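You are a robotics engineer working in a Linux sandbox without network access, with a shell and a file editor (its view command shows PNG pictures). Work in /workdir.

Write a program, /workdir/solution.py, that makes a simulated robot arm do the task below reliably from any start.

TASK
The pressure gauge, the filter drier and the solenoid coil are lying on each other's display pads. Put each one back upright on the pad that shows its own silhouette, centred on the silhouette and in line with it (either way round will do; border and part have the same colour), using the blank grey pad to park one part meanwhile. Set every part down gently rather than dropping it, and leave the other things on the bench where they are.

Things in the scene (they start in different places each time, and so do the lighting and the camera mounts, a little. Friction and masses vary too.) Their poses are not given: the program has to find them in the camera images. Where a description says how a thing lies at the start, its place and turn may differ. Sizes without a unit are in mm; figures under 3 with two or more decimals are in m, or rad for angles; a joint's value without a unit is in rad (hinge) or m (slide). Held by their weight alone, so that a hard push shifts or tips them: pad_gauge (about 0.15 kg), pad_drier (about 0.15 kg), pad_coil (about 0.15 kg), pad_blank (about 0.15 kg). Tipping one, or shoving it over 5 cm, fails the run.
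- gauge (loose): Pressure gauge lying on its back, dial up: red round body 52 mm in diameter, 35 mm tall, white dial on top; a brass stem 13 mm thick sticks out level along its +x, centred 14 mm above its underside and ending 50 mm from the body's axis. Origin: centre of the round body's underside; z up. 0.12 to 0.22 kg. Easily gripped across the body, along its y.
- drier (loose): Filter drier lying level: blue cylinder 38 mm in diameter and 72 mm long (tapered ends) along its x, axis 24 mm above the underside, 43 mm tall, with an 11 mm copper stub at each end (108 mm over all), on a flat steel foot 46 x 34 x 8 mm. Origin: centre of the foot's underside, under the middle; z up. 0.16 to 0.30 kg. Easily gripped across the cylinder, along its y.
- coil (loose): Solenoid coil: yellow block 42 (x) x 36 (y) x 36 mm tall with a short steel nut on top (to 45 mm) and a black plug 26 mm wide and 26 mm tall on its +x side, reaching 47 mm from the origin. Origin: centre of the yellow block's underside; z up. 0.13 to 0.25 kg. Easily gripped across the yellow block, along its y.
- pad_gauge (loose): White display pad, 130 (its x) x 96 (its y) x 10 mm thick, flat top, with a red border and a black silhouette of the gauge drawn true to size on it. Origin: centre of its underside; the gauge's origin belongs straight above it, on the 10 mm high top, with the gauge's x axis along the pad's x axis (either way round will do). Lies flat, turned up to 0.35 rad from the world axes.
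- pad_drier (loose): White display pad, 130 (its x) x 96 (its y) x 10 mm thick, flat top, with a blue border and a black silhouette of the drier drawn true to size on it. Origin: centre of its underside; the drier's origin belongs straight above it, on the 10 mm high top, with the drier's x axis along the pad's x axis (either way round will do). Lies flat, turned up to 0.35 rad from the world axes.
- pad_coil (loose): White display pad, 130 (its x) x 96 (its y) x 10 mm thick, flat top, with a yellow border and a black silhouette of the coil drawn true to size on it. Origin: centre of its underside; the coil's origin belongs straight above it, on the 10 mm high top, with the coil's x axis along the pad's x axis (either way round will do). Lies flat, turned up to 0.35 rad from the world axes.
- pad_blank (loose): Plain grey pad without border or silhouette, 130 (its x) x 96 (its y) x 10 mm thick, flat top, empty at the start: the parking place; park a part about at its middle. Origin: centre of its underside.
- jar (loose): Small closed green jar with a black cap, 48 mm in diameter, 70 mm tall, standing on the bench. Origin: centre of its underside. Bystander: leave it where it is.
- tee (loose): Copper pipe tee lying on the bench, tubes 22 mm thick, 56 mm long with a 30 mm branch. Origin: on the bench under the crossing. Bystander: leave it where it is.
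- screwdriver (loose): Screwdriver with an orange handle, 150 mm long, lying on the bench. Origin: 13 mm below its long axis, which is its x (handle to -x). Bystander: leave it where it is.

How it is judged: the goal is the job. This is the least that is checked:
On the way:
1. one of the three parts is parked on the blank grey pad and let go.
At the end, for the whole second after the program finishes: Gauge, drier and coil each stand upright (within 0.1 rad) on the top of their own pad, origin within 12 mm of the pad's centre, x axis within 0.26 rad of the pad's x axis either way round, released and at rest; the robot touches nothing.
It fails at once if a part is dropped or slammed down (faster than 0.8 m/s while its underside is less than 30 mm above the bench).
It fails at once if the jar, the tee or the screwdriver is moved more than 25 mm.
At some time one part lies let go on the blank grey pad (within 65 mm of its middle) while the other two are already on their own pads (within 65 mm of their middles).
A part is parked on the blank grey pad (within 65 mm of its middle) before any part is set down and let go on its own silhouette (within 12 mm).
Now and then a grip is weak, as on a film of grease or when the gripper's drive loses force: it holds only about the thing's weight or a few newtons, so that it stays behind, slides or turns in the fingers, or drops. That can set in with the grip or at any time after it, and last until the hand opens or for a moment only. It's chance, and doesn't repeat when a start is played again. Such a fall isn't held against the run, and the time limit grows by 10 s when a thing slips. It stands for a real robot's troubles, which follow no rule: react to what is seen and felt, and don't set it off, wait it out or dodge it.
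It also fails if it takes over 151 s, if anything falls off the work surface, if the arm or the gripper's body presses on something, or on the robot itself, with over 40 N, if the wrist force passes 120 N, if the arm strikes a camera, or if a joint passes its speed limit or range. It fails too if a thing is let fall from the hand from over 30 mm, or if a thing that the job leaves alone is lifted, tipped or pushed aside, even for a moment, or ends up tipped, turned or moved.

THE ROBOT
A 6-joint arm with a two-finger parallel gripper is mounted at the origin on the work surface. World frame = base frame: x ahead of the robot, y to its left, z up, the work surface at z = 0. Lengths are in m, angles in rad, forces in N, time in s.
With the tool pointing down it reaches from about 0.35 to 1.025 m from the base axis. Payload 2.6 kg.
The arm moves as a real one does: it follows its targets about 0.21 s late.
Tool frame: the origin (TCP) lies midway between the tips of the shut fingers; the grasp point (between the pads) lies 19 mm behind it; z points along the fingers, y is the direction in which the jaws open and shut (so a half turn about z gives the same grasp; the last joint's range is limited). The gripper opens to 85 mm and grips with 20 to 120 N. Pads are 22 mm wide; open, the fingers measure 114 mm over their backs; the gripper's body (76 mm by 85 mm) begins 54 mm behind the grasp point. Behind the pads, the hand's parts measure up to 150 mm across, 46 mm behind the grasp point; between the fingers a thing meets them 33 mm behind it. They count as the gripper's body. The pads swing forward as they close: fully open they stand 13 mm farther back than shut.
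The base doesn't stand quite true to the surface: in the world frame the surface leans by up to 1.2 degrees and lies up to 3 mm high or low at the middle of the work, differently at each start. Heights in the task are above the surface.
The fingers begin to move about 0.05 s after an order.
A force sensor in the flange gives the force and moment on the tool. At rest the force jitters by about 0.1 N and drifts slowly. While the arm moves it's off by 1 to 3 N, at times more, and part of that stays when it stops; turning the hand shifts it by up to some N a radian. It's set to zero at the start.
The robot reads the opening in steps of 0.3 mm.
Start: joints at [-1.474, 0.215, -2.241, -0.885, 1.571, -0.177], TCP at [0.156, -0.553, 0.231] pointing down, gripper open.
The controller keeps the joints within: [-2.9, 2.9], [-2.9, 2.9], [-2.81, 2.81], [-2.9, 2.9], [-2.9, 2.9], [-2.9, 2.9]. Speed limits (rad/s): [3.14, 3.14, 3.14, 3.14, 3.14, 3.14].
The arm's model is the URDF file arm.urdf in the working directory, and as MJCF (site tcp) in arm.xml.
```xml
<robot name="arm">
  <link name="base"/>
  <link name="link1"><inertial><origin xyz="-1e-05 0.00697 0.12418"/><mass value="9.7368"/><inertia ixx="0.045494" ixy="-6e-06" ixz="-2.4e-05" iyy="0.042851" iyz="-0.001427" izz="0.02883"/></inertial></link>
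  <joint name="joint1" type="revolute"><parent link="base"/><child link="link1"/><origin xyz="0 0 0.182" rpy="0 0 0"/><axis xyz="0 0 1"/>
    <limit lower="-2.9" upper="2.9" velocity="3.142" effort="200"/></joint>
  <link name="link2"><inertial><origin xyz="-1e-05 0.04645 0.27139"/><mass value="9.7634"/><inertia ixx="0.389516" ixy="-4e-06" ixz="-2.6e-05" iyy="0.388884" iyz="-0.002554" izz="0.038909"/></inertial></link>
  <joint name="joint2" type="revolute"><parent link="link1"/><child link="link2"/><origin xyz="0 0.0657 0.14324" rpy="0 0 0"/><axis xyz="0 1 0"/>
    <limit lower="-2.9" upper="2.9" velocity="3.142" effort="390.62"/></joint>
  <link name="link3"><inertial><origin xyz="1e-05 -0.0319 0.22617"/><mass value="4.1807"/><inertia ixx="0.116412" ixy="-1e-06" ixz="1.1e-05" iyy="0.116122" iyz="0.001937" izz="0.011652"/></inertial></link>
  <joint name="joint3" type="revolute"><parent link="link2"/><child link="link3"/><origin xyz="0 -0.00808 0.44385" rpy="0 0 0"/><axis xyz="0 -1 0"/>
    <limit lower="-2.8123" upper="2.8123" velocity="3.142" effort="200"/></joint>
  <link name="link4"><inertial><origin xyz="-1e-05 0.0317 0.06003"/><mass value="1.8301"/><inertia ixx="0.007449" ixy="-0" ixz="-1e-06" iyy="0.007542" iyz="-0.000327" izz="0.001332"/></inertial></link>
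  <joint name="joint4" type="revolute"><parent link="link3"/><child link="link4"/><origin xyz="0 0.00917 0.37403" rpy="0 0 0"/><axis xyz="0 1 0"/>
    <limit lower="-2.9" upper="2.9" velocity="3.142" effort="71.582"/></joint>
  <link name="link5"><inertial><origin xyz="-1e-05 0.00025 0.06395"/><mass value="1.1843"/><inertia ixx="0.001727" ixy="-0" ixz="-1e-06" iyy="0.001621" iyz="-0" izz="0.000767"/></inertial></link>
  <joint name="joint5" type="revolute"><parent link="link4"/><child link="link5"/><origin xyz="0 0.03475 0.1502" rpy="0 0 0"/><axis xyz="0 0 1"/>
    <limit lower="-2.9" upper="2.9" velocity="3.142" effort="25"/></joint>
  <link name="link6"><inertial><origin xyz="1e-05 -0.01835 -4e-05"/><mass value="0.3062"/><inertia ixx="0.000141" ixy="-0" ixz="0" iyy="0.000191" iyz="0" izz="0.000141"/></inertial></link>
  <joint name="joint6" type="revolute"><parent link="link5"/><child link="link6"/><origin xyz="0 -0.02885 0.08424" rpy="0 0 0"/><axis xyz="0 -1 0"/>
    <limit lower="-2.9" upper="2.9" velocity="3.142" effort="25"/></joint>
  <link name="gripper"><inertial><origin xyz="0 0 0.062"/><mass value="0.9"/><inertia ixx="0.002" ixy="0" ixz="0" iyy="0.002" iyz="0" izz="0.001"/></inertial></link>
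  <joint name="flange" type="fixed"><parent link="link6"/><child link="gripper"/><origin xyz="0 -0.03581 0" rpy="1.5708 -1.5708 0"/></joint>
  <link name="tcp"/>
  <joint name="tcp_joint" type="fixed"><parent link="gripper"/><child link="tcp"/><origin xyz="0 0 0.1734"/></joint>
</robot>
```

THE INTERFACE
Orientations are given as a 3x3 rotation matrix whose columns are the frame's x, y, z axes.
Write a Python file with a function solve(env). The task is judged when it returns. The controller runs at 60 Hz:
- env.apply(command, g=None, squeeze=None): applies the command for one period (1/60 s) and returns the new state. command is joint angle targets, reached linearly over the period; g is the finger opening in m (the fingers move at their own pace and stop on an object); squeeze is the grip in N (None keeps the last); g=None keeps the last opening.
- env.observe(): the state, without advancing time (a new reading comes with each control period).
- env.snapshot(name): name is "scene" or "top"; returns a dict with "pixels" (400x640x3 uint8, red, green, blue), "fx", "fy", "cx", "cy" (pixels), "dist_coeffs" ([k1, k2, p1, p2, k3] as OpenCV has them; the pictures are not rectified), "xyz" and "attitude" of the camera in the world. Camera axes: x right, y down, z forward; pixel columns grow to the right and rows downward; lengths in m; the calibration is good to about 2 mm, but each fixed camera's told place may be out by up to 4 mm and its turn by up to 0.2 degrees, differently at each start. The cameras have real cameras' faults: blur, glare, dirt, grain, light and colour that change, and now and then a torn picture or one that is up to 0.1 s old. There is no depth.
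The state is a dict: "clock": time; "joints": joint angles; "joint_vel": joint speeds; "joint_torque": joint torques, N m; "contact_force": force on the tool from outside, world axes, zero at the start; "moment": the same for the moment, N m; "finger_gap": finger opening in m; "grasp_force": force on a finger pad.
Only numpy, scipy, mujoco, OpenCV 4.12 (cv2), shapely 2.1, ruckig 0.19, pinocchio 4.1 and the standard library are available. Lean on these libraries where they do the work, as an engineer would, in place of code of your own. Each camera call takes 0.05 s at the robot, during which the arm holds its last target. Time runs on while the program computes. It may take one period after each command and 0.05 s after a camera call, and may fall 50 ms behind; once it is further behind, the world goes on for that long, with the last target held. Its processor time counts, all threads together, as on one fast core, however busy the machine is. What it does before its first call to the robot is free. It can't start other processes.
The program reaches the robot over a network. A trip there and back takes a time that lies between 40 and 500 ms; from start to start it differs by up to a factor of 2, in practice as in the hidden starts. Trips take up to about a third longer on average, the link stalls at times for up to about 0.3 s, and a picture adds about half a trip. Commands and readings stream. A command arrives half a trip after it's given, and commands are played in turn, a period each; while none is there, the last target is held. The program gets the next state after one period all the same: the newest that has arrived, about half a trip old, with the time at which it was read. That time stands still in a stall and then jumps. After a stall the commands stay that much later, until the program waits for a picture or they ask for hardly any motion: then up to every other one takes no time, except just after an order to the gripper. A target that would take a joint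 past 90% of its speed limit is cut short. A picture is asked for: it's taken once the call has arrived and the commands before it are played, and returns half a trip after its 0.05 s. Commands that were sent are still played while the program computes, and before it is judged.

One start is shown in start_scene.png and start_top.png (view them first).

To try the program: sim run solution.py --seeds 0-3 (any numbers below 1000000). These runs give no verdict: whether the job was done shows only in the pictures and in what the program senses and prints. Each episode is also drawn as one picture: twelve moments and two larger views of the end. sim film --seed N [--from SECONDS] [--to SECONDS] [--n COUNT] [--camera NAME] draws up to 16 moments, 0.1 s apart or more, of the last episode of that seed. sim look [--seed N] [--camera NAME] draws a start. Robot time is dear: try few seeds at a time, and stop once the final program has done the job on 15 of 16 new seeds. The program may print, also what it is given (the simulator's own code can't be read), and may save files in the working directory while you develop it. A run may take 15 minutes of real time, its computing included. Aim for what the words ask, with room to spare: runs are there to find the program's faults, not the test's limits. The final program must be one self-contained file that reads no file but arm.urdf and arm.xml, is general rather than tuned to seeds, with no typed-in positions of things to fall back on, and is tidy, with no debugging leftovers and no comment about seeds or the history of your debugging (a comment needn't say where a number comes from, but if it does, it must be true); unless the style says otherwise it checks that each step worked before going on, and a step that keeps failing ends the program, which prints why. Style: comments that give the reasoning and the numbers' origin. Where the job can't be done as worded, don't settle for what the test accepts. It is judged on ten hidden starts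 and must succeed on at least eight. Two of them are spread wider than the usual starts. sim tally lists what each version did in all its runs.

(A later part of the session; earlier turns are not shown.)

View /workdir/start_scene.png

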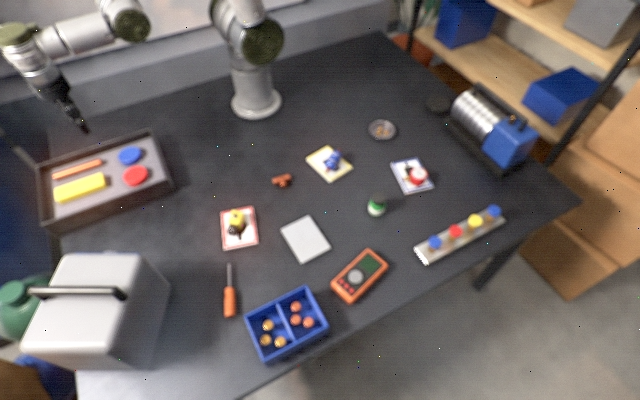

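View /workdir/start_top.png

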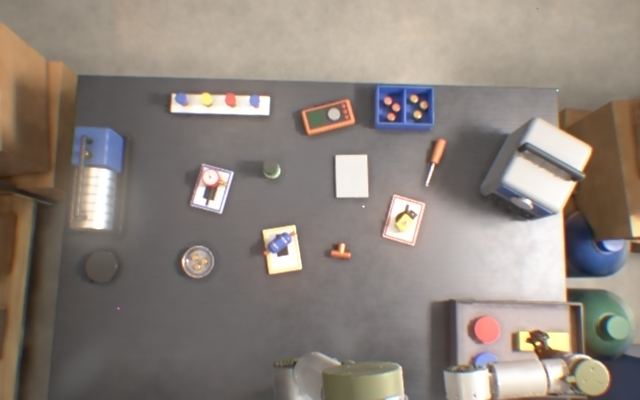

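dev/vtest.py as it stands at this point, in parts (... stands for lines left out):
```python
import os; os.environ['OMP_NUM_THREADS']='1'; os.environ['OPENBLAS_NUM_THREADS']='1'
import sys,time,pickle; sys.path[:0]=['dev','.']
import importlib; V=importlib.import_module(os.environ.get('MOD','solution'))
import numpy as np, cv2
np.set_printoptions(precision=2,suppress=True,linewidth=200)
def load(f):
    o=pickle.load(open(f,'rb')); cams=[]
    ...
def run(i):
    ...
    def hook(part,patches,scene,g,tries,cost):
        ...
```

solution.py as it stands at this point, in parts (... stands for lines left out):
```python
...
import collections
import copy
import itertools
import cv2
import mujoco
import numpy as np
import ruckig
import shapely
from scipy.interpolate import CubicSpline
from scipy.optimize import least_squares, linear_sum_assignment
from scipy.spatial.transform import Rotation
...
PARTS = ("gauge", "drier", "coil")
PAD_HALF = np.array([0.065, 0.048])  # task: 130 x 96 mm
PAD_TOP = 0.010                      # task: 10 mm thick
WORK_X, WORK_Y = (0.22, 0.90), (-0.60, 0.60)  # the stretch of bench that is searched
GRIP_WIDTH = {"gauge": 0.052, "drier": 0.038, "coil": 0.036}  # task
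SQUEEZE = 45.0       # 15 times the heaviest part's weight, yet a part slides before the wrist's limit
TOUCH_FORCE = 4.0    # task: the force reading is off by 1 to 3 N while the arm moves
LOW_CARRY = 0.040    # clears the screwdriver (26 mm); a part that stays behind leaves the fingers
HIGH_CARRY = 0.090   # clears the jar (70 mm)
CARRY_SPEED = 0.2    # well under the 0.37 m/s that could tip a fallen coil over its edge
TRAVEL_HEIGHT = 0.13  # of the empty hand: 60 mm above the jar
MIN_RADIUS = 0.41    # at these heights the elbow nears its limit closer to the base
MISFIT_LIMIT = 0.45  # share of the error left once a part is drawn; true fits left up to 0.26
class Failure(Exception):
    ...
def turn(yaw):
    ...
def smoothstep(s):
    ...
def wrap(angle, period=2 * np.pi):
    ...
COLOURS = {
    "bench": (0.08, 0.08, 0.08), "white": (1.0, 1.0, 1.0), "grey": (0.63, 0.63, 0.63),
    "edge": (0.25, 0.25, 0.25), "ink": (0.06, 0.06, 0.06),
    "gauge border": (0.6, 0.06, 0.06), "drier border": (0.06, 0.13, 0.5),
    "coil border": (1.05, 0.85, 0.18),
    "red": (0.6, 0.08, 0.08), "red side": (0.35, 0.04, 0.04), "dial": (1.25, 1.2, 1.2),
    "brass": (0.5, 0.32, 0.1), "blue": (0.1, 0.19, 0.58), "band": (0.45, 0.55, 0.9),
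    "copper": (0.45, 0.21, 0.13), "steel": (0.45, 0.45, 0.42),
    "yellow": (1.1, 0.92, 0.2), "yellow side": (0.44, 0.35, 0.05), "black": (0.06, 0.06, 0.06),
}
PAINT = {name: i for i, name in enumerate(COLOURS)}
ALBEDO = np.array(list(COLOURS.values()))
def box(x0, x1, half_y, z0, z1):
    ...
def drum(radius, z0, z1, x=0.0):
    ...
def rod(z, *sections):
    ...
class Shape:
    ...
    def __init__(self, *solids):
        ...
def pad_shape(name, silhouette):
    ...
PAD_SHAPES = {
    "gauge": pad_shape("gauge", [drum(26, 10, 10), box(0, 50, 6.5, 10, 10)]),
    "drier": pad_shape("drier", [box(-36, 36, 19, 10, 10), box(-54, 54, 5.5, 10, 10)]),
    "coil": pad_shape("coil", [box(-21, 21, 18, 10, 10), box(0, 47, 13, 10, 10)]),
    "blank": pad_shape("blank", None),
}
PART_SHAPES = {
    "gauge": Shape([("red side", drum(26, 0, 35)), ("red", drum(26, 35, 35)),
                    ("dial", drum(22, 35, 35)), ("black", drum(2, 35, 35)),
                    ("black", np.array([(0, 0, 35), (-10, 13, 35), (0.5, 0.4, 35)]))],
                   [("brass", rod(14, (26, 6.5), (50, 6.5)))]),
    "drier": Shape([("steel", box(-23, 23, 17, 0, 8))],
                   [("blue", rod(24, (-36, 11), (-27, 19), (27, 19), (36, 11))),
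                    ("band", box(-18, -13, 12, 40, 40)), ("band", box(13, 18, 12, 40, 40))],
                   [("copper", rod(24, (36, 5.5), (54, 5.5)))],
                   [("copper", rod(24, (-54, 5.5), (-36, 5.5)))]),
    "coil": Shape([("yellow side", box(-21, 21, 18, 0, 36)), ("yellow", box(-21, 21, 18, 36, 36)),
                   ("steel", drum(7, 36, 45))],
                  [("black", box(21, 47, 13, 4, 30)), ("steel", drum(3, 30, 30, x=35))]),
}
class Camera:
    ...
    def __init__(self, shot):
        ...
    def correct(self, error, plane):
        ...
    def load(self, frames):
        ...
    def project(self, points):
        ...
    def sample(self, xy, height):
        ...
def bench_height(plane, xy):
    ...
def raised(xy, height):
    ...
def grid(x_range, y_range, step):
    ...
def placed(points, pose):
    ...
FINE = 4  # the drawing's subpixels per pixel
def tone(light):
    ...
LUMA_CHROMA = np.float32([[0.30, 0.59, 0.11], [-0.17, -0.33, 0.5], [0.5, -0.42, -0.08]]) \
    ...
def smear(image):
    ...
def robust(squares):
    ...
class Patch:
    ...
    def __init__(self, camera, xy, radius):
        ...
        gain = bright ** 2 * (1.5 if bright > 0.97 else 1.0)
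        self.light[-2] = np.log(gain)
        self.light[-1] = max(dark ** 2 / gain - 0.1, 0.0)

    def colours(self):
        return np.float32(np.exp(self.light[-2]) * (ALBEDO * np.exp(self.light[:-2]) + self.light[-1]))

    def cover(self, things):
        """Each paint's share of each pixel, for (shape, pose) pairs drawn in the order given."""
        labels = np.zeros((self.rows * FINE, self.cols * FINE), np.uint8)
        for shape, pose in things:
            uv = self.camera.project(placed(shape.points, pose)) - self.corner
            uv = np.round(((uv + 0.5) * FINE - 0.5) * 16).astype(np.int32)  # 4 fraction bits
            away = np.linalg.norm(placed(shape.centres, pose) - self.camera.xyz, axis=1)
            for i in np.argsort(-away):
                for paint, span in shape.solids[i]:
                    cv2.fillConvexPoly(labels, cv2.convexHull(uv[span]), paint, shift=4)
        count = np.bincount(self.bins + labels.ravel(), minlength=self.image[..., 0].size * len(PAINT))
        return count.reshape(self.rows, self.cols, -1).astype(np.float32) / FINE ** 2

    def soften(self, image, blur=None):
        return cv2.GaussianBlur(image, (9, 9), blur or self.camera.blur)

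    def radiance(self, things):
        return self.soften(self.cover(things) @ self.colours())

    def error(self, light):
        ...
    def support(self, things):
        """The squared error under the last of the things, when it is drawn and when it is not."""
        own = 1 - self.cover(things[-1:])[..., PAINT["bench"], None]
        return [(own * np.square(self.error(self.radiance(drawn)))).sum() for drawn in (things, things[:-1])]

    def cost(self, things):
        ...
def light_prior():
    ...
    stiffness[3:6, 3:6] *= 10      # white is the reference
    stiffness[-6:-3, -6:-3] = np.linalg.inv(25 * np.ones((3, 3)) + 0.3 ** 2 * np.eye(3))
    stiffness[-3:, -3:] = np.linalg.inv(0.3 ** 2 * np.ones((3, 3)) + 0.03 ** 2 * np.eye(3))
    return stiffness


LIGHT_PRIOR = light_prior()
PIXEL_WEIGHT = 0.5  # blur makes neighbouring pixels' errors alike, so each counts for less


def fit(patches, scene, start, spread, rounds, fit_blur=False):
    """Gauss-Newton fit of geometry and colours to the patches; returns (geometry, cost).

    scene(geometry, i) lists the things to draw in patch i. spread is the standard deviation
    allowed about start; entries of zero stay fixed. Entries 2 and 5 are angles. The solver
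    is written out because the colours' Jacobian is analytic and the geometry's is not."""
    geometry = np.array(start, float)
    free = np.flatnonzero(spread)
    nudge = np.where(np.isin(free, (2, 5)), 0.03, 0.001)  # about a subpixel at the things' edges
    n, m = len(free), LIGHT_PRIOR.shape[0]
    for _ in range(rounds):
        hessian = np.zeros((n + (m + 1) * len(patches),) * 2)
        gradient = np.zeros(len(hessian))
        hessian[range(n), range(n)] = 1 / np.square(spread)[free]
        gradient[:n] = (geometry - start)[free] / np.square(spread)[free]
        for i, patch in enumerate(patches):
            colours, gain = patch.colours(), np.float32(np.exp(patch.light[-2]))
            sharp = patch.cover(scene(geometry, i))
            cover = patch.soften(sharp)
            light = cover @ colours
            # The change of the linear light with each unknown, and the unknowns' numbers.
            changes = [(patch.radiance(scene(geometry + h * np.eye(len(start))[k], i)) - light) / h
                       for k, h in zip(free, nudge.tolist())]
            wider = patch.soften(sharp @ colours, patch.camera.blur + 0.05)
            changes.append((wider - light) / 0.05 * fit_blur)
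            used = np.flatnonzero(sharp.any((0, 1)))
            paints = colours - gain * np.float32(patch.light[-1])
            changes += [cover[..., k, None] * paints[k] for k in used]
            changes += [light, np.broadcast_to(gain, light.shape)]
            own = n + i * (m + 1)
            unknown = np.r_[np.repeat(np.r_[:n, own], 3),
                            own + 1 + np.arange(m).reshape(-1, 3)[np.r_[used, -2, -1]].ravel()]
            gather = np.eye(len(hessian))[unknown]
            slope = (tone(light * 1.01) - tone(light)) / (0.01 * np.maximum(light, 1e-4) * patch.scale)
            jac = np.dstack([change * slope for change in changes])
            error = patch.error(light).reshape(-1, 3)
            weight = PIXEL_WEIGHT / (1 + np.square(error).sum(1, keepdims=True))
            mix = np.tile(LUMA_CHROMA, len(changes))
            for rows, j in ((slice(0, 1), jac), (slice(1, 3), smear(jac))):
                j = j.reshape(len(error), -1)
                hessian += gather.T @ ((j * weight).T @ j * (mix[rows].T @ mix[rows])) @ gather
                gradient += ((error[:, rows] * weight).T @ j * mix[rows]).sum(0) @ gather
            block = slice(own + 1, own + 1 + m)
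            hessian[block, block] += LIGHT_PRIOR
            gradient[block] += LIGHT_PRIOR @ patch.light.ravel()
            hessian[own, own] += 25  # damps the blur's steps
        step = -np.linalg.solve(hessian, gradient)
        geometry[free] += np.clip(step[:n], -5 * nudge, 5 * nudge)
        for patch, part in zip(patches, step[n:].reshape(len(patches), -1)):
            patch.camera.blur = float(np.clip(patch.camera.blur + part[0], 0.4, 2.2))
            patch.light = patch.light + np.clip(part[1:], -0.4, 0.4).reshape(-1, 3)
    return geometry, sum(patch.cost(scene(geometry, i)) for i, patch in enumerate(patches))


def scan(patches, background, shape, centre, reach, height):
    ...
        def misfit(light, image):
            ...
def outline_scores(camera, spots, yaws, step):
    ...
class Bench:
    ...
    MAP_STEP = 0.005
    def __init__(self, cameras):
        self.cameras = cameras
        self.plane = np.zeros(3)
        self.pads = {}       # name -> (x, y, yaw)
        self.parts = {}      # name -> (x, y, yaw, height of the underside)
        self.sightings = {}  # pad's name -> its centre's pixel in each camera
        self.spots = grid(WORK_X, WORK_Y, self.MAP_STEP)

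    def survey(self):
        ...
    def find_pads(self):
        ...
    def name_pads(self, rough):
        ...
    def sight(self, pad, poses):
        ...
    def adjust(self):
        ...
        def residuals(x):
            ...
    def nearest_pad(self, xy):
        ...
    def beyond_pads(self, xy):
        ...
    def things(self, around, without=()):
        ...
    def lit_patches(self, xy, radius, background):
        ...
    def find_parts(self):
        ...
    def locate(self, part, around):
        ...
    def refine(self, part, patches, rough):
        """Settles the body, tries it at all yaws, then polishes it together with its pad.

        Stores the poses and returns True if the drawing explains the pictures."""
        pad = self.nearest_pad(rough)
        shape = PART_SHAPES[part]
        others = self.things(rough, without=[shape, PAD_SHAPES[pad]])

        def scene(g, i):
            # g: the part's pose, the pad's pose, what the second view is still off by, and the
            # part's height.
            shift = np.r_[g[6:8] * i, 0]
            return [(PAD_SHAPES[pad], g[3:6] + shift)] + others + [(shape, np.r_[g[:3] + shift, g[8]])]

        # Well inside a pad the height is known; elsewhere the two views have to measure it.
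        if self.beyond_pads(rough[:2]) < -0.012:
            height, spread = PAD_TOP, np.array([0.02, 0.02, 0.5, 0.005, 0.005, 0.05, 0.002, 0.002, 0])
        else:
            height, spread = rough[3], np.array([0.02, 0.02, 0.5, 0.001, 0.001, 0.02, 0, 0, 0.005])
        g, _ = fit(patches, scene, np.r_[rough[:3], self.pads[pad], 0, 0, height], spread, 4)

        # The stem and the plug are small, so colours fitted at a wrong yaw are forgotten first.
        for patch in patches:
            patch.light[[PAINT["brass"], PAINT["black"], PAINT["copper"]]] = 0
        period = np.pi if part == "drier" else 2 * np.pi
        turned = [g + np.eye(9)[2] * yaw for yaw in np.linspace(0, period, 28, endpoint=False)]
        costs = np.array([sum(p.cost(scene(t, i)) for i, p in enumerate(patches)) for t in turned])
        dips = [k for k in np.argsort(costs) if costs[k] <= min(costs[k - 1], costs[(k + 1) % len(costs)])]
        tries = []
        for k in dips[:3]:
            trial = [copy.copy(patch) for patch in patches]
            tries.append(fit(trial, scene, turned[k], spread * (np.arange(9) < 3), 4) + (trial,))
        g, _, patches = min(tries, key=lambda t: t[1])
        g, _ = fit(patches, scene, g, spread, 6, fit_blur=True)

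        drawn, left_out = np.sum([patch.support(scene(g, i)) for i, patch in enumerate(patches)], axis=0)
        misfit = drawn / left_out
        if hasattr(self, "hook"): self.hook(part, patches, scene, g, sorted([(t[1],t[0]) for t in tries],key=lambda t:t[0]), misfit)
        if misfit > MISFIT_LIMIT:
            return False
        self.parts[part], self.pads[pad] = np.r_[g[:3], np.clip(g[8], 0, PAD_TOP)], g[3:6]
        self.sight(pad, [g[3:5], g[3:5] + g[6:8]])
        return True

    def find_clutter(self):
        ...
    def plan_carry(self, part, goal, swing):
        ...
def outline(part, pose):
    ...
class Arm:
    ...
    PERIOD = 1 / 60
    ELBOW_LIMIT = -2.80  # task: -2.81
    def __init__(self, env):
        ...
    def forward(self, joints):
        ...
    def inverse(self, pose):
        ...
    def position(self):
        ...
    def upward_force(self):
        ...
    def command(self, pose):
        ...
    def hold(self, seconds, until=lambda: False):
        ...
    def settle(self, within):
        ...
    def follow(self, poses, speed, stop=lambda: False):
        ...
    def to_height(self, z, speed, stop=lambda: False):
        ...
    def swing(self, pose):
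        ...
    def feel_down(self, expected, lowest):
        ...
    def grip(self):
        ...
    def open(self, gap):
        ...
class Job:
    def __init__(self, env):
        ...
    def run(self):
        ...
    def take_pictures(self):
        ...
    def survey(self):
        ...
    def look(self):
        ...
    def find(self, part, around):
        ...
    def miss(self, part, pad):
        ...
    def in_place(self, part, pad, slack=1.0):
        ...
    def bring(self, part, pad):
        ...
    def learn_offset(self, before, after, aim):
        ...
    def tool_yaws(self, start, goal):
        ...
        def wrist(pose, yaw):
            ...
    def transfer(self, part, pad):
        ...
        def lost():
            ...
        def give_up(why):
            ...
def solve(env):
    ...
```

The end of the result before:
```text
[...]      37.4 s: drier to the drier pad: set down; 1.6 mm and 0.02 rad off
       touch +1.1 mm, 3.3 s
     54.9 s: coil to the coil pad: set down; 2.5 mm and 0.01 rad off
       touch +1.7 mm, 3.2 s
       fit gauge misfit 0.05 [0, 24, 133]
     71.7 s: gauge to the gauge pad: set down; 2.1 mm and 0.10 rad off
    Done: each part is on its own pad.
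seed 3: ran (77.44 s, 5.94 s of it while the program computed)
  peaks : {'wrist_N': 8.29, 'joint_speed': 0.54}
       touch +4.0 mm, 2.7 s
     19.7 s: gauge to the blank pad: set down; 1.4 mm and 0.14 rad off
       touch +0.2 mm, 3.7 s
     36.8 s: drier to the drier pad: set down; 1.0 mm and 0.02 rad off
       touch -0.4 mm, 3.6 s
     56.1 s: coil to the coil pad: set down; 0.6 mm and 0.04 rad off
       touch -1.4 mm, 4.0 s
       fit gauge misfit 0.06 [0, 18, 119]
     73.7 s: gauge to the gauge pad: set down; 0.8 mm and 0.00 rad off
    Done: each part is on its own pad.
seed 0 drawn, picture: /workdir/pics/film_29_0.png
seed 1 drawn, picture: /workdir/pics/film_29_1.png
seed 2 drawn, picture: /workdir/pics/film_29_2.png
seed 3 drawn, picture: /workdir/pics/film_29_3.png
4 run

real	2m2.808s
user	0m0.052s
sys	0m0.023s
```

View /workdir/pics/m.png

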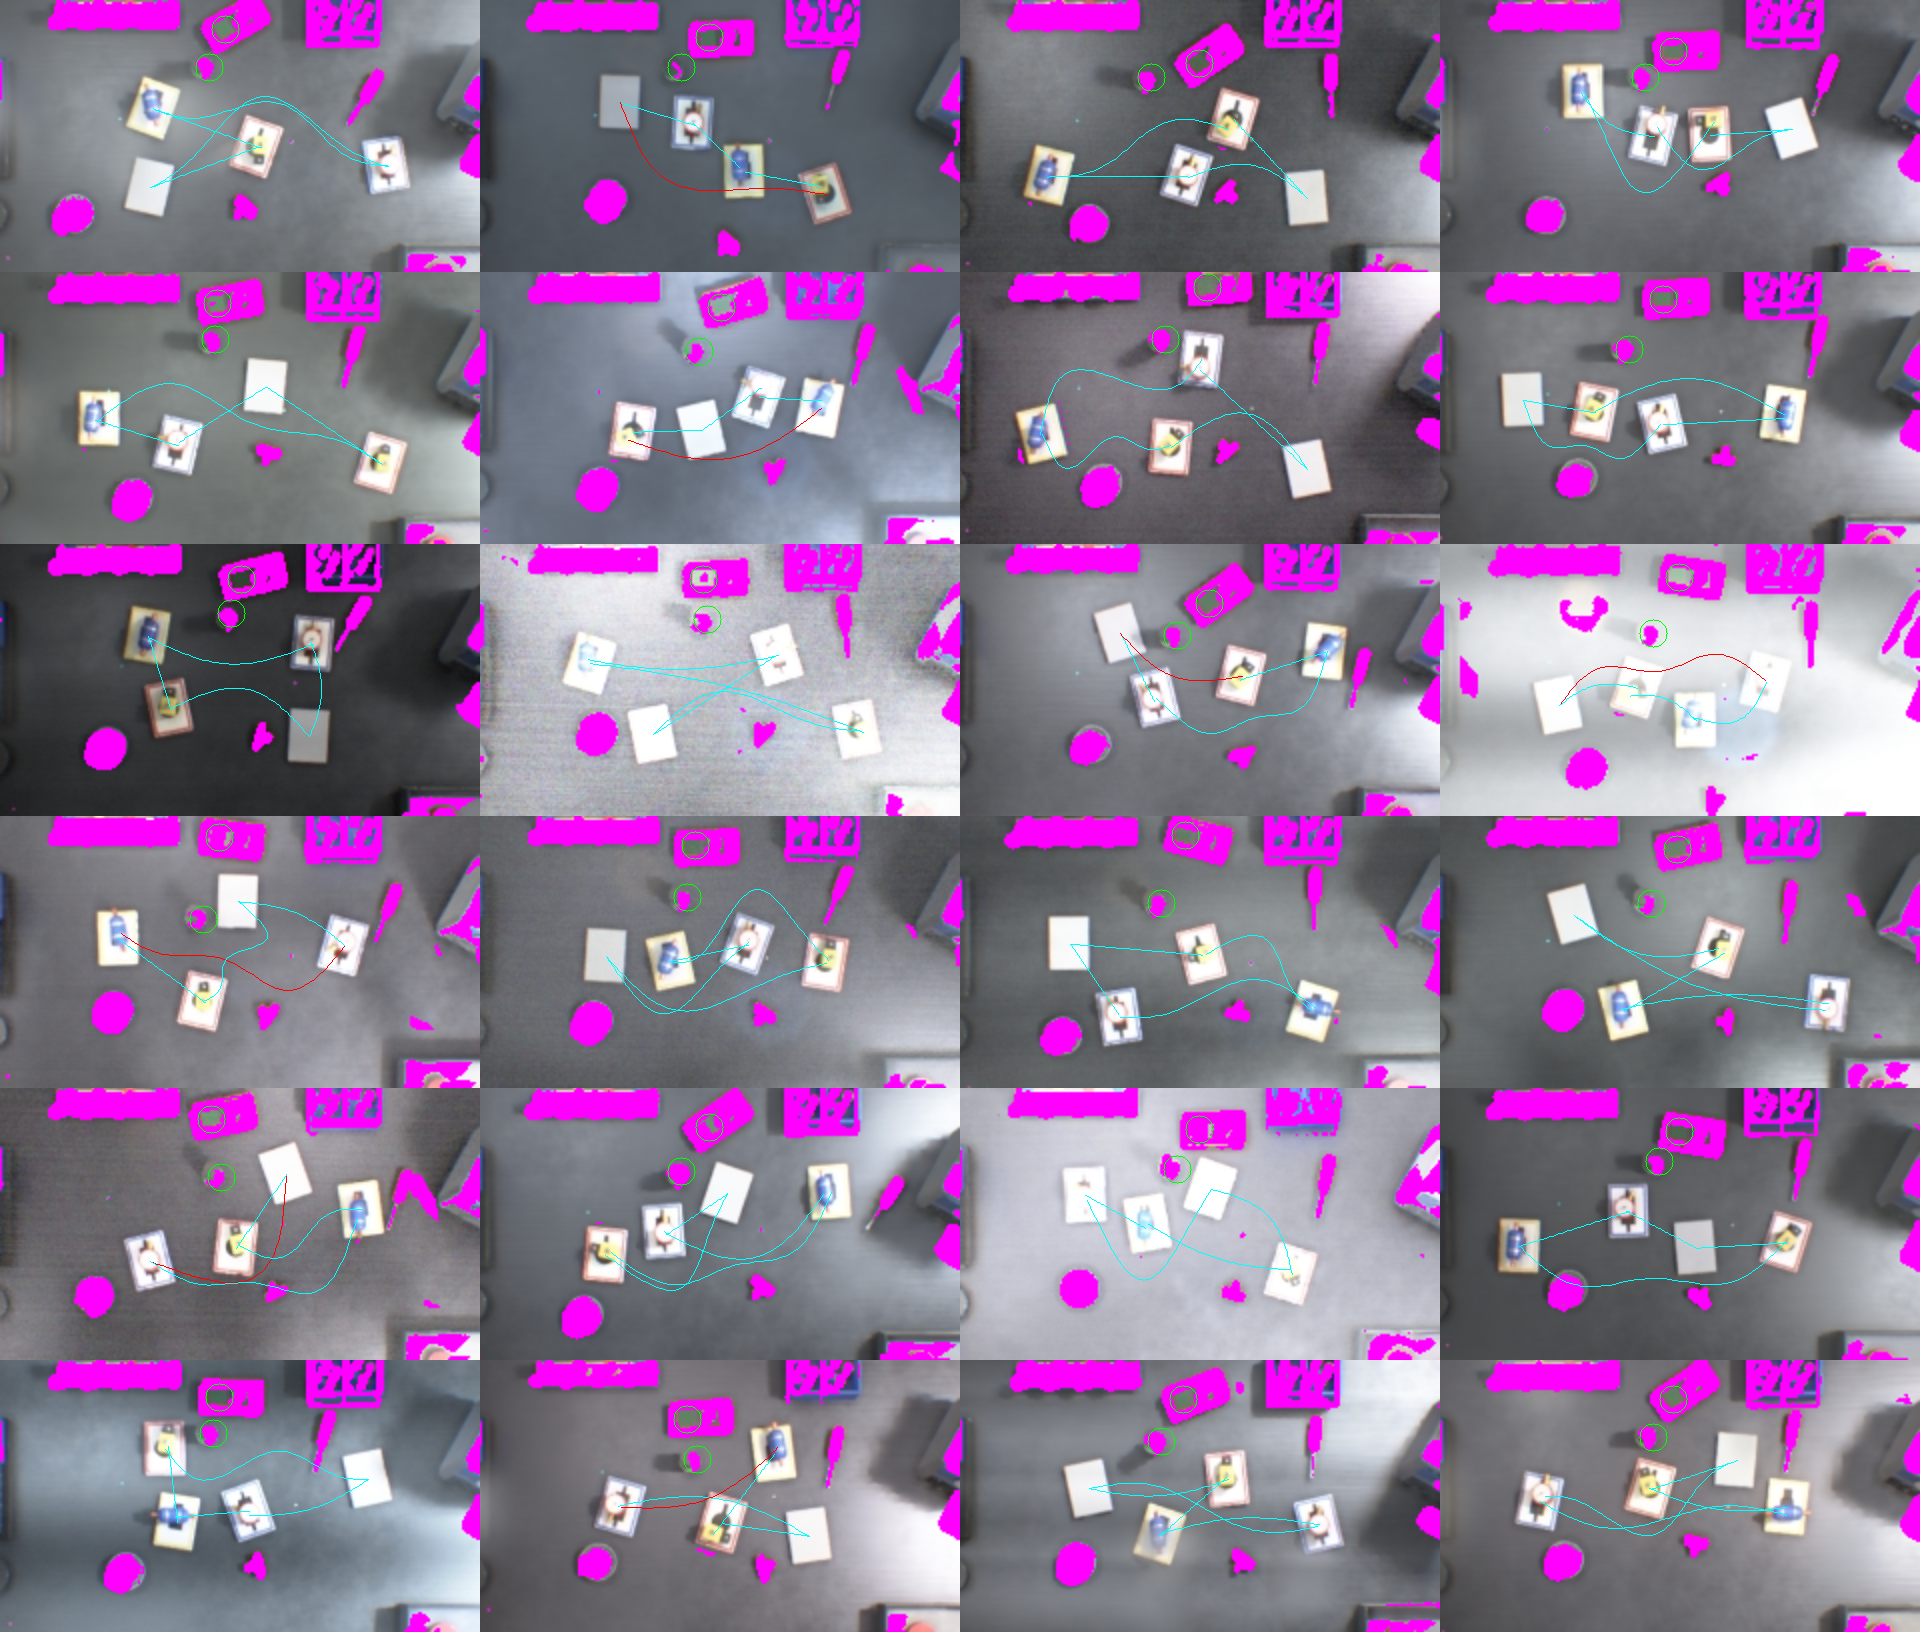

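```bash
cd /workdir; cat > dev/tiles.py <<'E'
import sys,pickle,numpy as np,cv2
cols=[]
for s in sys.argv[1:]:
    t=pickle.load(open(f'data/r{s}.pkl','rb'))['tiles']; cols.append(np.vstack(t))
h=max(c.shape[0] for c in cols); cv2.imwrite('pics/t.png',np.hstack([np.pad(c,((0,h-c.shape[0]),(0,8),(0,0))) for c in cols])[...,::-1])
E
python dev/tiles.py 0 1 2 3
```

View /workdir/pics/t.png

View /workdir/pics/film_29_0.png

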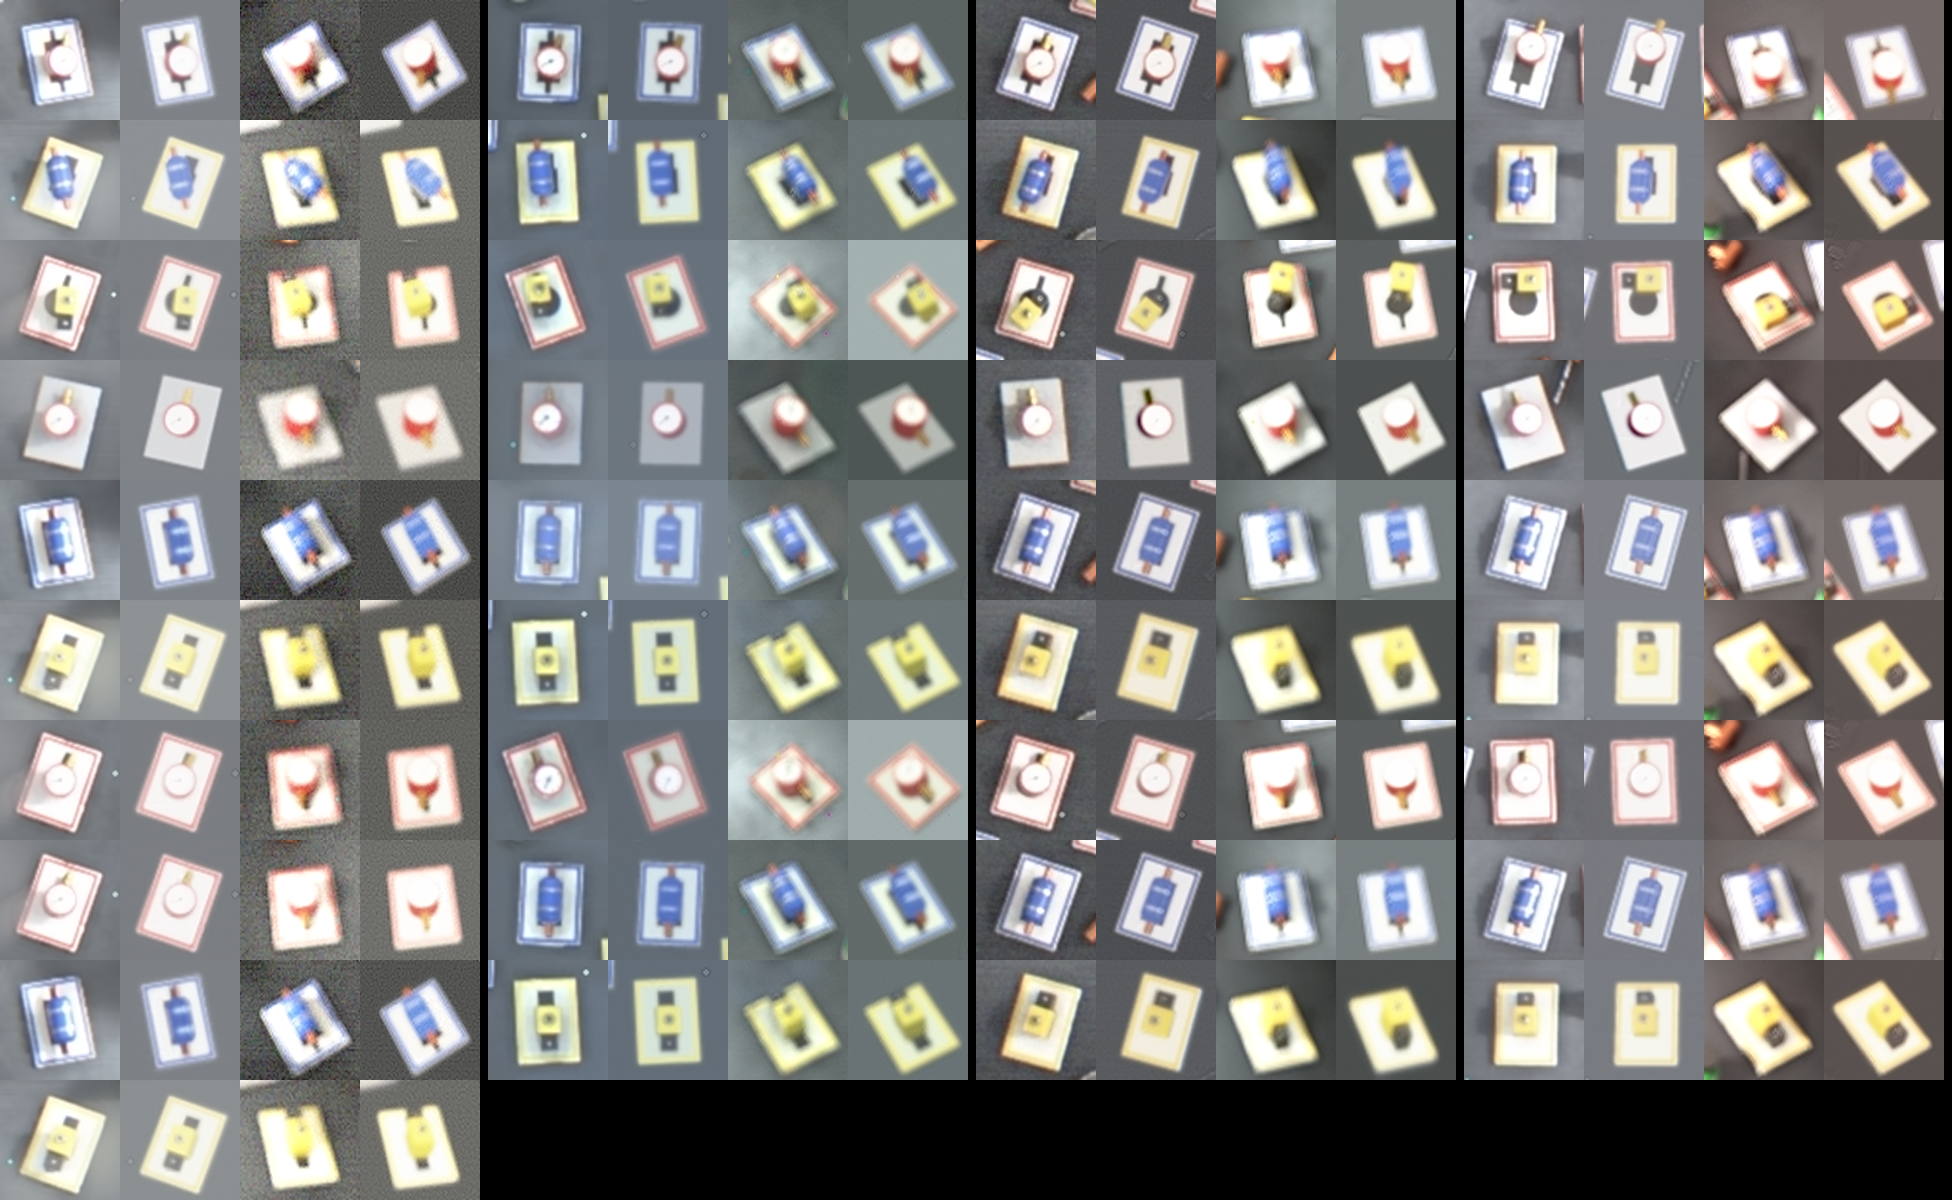

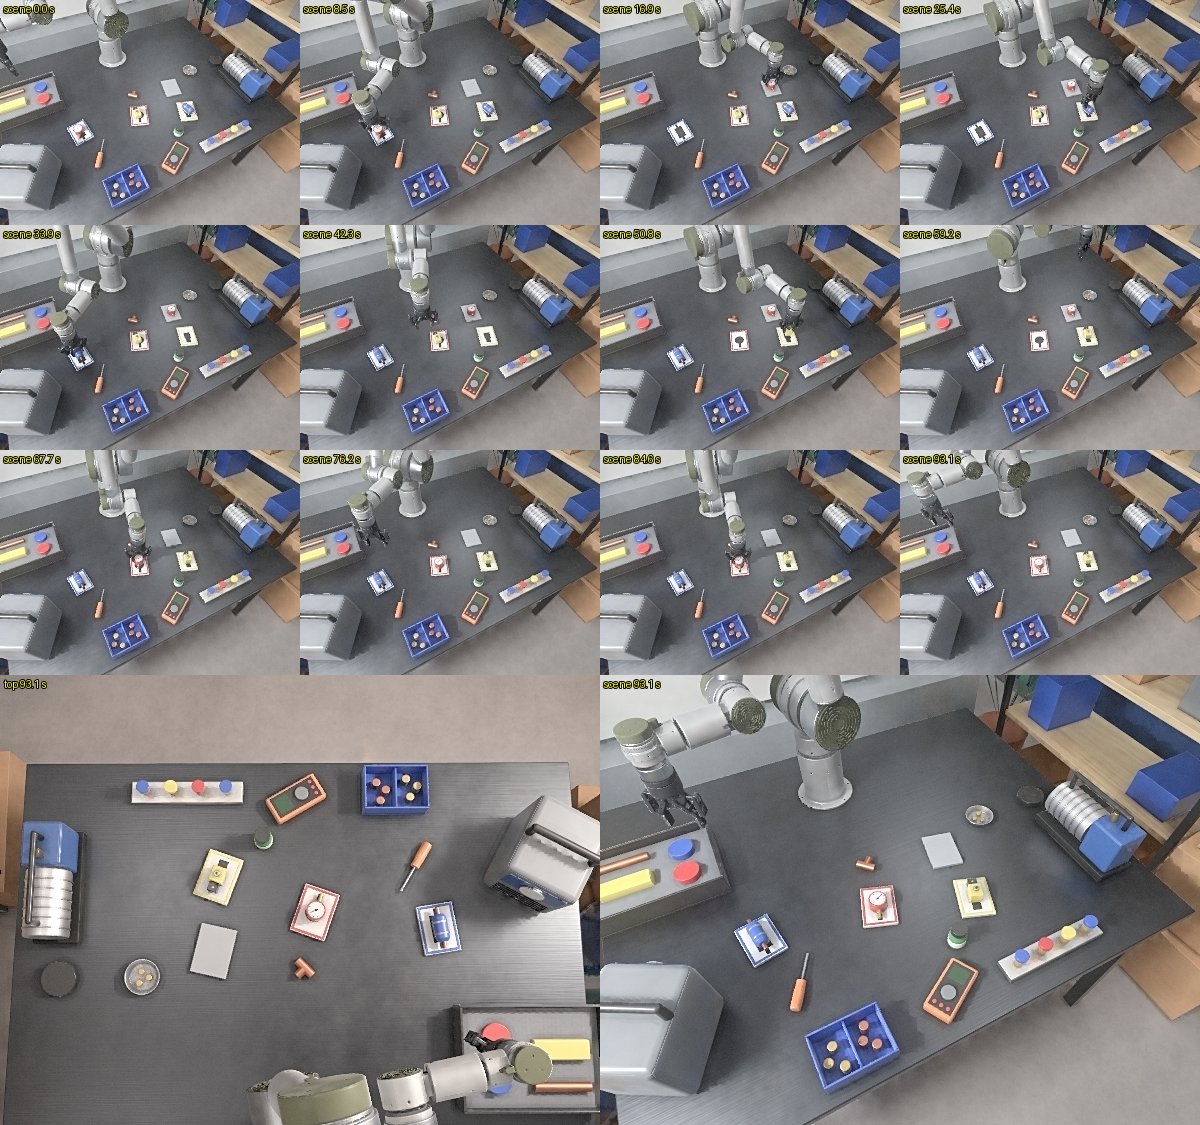

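```bash
cd /workdir; cp solution.py dev/v1.py; cat > dev/replay.py <<'E'
import os; os.environ['OMP_NUM_THREADS']='1'; os.environ['OPENBLAS_NUM_THREADS']='1'
import sys,time,pickle; sys.path[:0]=['dev','.']
import importlib; V=importlib.import_module(os.environ.get('MOD','solution'))
import numpy as np, cv2
np.set_printoptions(precision=2,suppress=True,linewidth=200)
def run(s):
    R=pickle.load(open(f'data/r{s}.pkl','rb')); sh=R['shots']; L=R['log']; cams=[V.Camera(x) for x in sh[:2]]; tiles=[]; info=[]
    def load(n):
        for k,c in enumerate(cams): c.load([x['pixels'] for x in sh[n-6+k:n:2]])
    b=V.Bench(cams)
    def hook(part,patches,scene,g,tries,misfit):
        row=[]
        for k,p in enumerate(patches):
            m=p.image+(p.error(p.radiance(scene(g,k)))*p.scale)@np.linalg.inv(V.LUMA_CHROMA).T
            for im in (p.image,m): row.append(cv2.resize(np.clip(im*255/np.percentile(p.image,99),0,255).astype('u1'),(120,120),interpolation=cv2.INTER_CUBIC))
        tiles.append(np.hstack(row)); info.append((misfit,tries[1][0]-tries[0][0] if len(tries)>1 else 999,g[9:]))
    b.hook=hook; load(6); t=time.process_time(); b.survey(); t1=time.process_time()
    held=np.r_[0,(abs(L[:,1]-.052)<.003)&(L[:,2]>1),0].astype(int); a=np.flatnonzero(np.diff(held)==1); z=np.flatnonzero(np.diff(held)==-1)
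    yaw=L[:,9]-L[:,14]; turns=[yaw[j-1]-yaw[i] for i,j in zip(a,z) if j-i>90]
    Y=[b.parts['gauge'][2]]; tot=0; other=[]
    for n,part,around,parts in R['calls']:
        load(n); ok=b.locate(part,around)
        if part=='gauge' and turns: tot+=turns.pop(0); Y.append(b.parts[part][2]-tot)
        else: d=b.parts[part][:3]-b.pads[part]; other.append([d[0]*1e3,d[1]*1e3,V.wrap(d[2],np.pi)])
    Y=V.wrap(np.array(Y)-Y[0]); Y-=np.median(Y)
    return Y,np.vstack(tiles),f'{s} t {t1-t:.1f} {(time.process_time()-t1)/len(R["calls"]):.1f} gauge {Y} other {np.array(other[:2]).ravel()} misfit {max(i[0] for i in info):.2f} margin {min(i[1] for i in info):.0f} '+(' '.join(str(i[2]) for i in info[:5]) if os.environ.get('SH') else '')
if __name__=='__main__':
    from multiprocessing import Pool
    R=Pool(4).map(run,sys.argv[1:])
    for r in R: print(r[2])
    print('rms',np.sqrt(np.mean(np.concatenate([r[0]-r[0].mean() for r in R])**2)))
    cols=[r[1] for r in R[:4]]; h=max(c.shape[0] for c in cols); cv2.imwrite('pics/t.png',np.hstack([np.pad(c,((0,h-c.shape[0]),(0,8),(0,0))) for c in cols])[...,::-1])
E
MOD=v1 python dev/replay.py 0 1 2 3
python - <<'E'
s=open('solution.py').read()
a=s.index('    def cover(self'); b=s.index('    def soften')
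s=s[:a]+'''    def subpixels(self, points):
        uv = self.camera.project(points) - self.corner
        return np.round(((uv + 0.5) * FINE - 0.5) * 16).astype(np.int32)  # 4 fraction bits

    def cover(self, things):
        """Each paint's share of each pixel, for (shape, pose) pairs drawn in the order given.

        A pose may go on with a shadow: its run in x and y per unit of height, and its depth."""
        labels = np.zeros((self.rows * FINE, self.cols * FINE), np.uint8)
        lit = 1.0
        for shape, pose in things:
            points = placed(shape.points, pose)
            uv = self.subpixels(points)
            away = np.linalg.norm(placed(shape.centres, pose) - self.camera.xyz, axis=1)
            for i in np.argsort(-away):
                for paint, span in shape.solids[i]:
                    cv2.fillConvexPoly(labels, cv2.convexHull(uv[span]), paint, shift=4)
            if len(pose) > 4:
                uv = self.subpixels(points + shape.points[:, 2:] * np.r_[pose[4:6], -1])
                shadow = np.zeros_like(labels)
                for (_, span), *_ in shape.solids:
                    cv2.fillConvexPoly(shadow, cv2.convexHull(uv[span]), 255, shift=4)
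                shadow = cv2.resize(shadow, (self.cols, self.rows), interpolation=cv2.INTER_AREA)
                lit = 1 - pose[6] * cv2.GaussianBlur(shadow / np.float32(255), (0, 0), 2.0)[..., None]
        count = np.bincount(self.bins + labels.ravel(), minlength=self.rows * self.cols * len(PAINT))
        cover = count.reshape(self.rows, self.cols, -1).astype(np.float32) / FINE ** 2
        cover[..., :GROUND] *= lit
        return cover

'''+s[b:]
s=s.replace("ALBEDO =",'GROUND = PAINT["red"]  # the paints before it belong to the bench and the pads\nALBEDO =')
s=s.replace("own = 1 - self.cover(things[-1:])[..., PAINT[\"bench\"], None]","own = self.cover(things[-1:])[..., GROUND:].sum(2, keepdims=True)")
s=s.replace("    nudge = np.where(np.isin(free, (2, 5)), 0.03, 0.001)  # about a subpixel at the things' edges","    nudge = NUDGE[free]")
s=s.replace("PIXEL_WEIGHT = 0.5 ","""# Steps for the geometry's finite differences, each about a subpixel at the things' edges:
# x, y and yaw of two things, a shift between the views, a height and a shadow.
NUDGE = np.array([0.001, 0.001, 0.03] * 2 + [0.001] * 3 + [0.06] * 3)
PIXEL_WEIGHT = 0.5 """).replace("entries of zero stay fixed. Entries 2 and 5 are angles. The solver\n    is written","entries of zero stay fixed. The solver is\n    written")
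s=s.replace("np.r_[g[:3] + shift, g[8]]","np.r_[g[:3] + shift, g[8:]]").replace("            # part's height.","            # part's height and shadow.")
s=s.replace("        g, _ = fit(patches, scene, np.r_[rough[:3], self.pads[pad], 0, 0, height], spread, 4)","        spread = np.r_[spread, 0.3, 0.3, 0.1]\n        g, _ = fit(patches, scene, np.r_[rough[:3], self.pads[pad], 0, 0, height, self.shadow], spread, 5)")
s=s.replace("np.eye(9)[2]","np.eye(len(g))[2]").replace("np.arange(9) < 3","np.arange(len(g)) < 3")
s=s.replace("        self.sight(pad, [g[3:5]","        self.shadow = g[9:]\n        self.sight(pad, [g[3:5]")
s=s.replace("        self.spots = grid(WORK_X","        self.shadow = np.array([0, 0, 0.3])  # as last fitted; see Patch.cover\n        self.spots = grid(WORK_X")
s=s.replace("patch.light = patch.light + np.clip(part[1:], -0.4, 0.4).reshape(-1, 3)","patch.light = patch.light + np.clip(part[1:], -0.4, 0.4).reshape(-1, 3)\n            patch.light[-1] = np.maximum(patch.light[-1], -0.03)  # no paint may turn negative")
open('solution.py','w').write(s)
E
SH=1 python dev/replay.py 0 1 2 3
```

View /workdir/pics/t.png

```text
0 t 4.7 0.8 gauge [ 0.07  0.07 -0.09 -0.07] other [-0.95  0.05 -0.02  1.41  0.95 -0.02] misfit 0.17 margin 28 
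1 t 4.8 0.8 gauge [-0.    0.    0.09] other [ 1.64  0.75 -0.01 -1.06 -1.01 -0.03] misfit 0.03 margin 120 
2 t 4.5 0.7 gauge [-0.05  0.1   0.  ] other [-0.31  1.57 -0.02 -0.71  2.4  -0.01] misfit 0.14 margin 24 
3 t 4.8 0.8 gauge [-0.13  0.    0.  ] other [ 0.89 -0.37 -0.02 -0.43  0.34  0.04] misfit 0.14 margin 18 
rms 0.06292740161859252
0 t 5.4 1.1 gauge [ 0.   -0.    2.66 -0.13] other [-0.85 -1.14 -0.01  1.55 -1.25 -0.01] misfit 0.19 margin 1 [-0.32  1.13  0.59] [-0.16  1.69  0.46] [-0.33  1.28  0.45] [-0.49  1.48  0.5 ] [-0.29  1.    0.61]
1 t 5.5 1.0 gauge [ 0.   -0.01  0.12] other [ 1.58  0.55 -0.   -1.05 -1.12 -0.03] misfit 0.03 margin 107 [ 0.04 -0.71  0.18] [0.14 0.45 0.4 ] [0.16 1.48 0.29] [0.33 1.09 0.26] [1.08 1.26 0.04]
2 t 5.2 1.0 gauge [-0.03  0.    0.02] other [-0.63 -1.14  0.02 -0.25  2.55 -1.57] misfit 0.12 margin 5 [0.03 1.32 0.55] [-0.3   2.04  0.55] [-0.06  1.21  0.62] [-0.06  1.18  0.72] [-0.11  1.49  0.58]
3 t 5.6 1.1 gauge [-0.02  0.    0.01] other [ 0.78 -2.11 -0.02 -0.96 -1.53 -0.01] misfit 0.15 margin 13 [0.08 1.39 0.53] [0.17 1.84 0.58] [0.27 0.96 0.68] [0.05 0.93 0.65] [-0.17  1.51  0.5 ]
rms 0.6492749964979501
```

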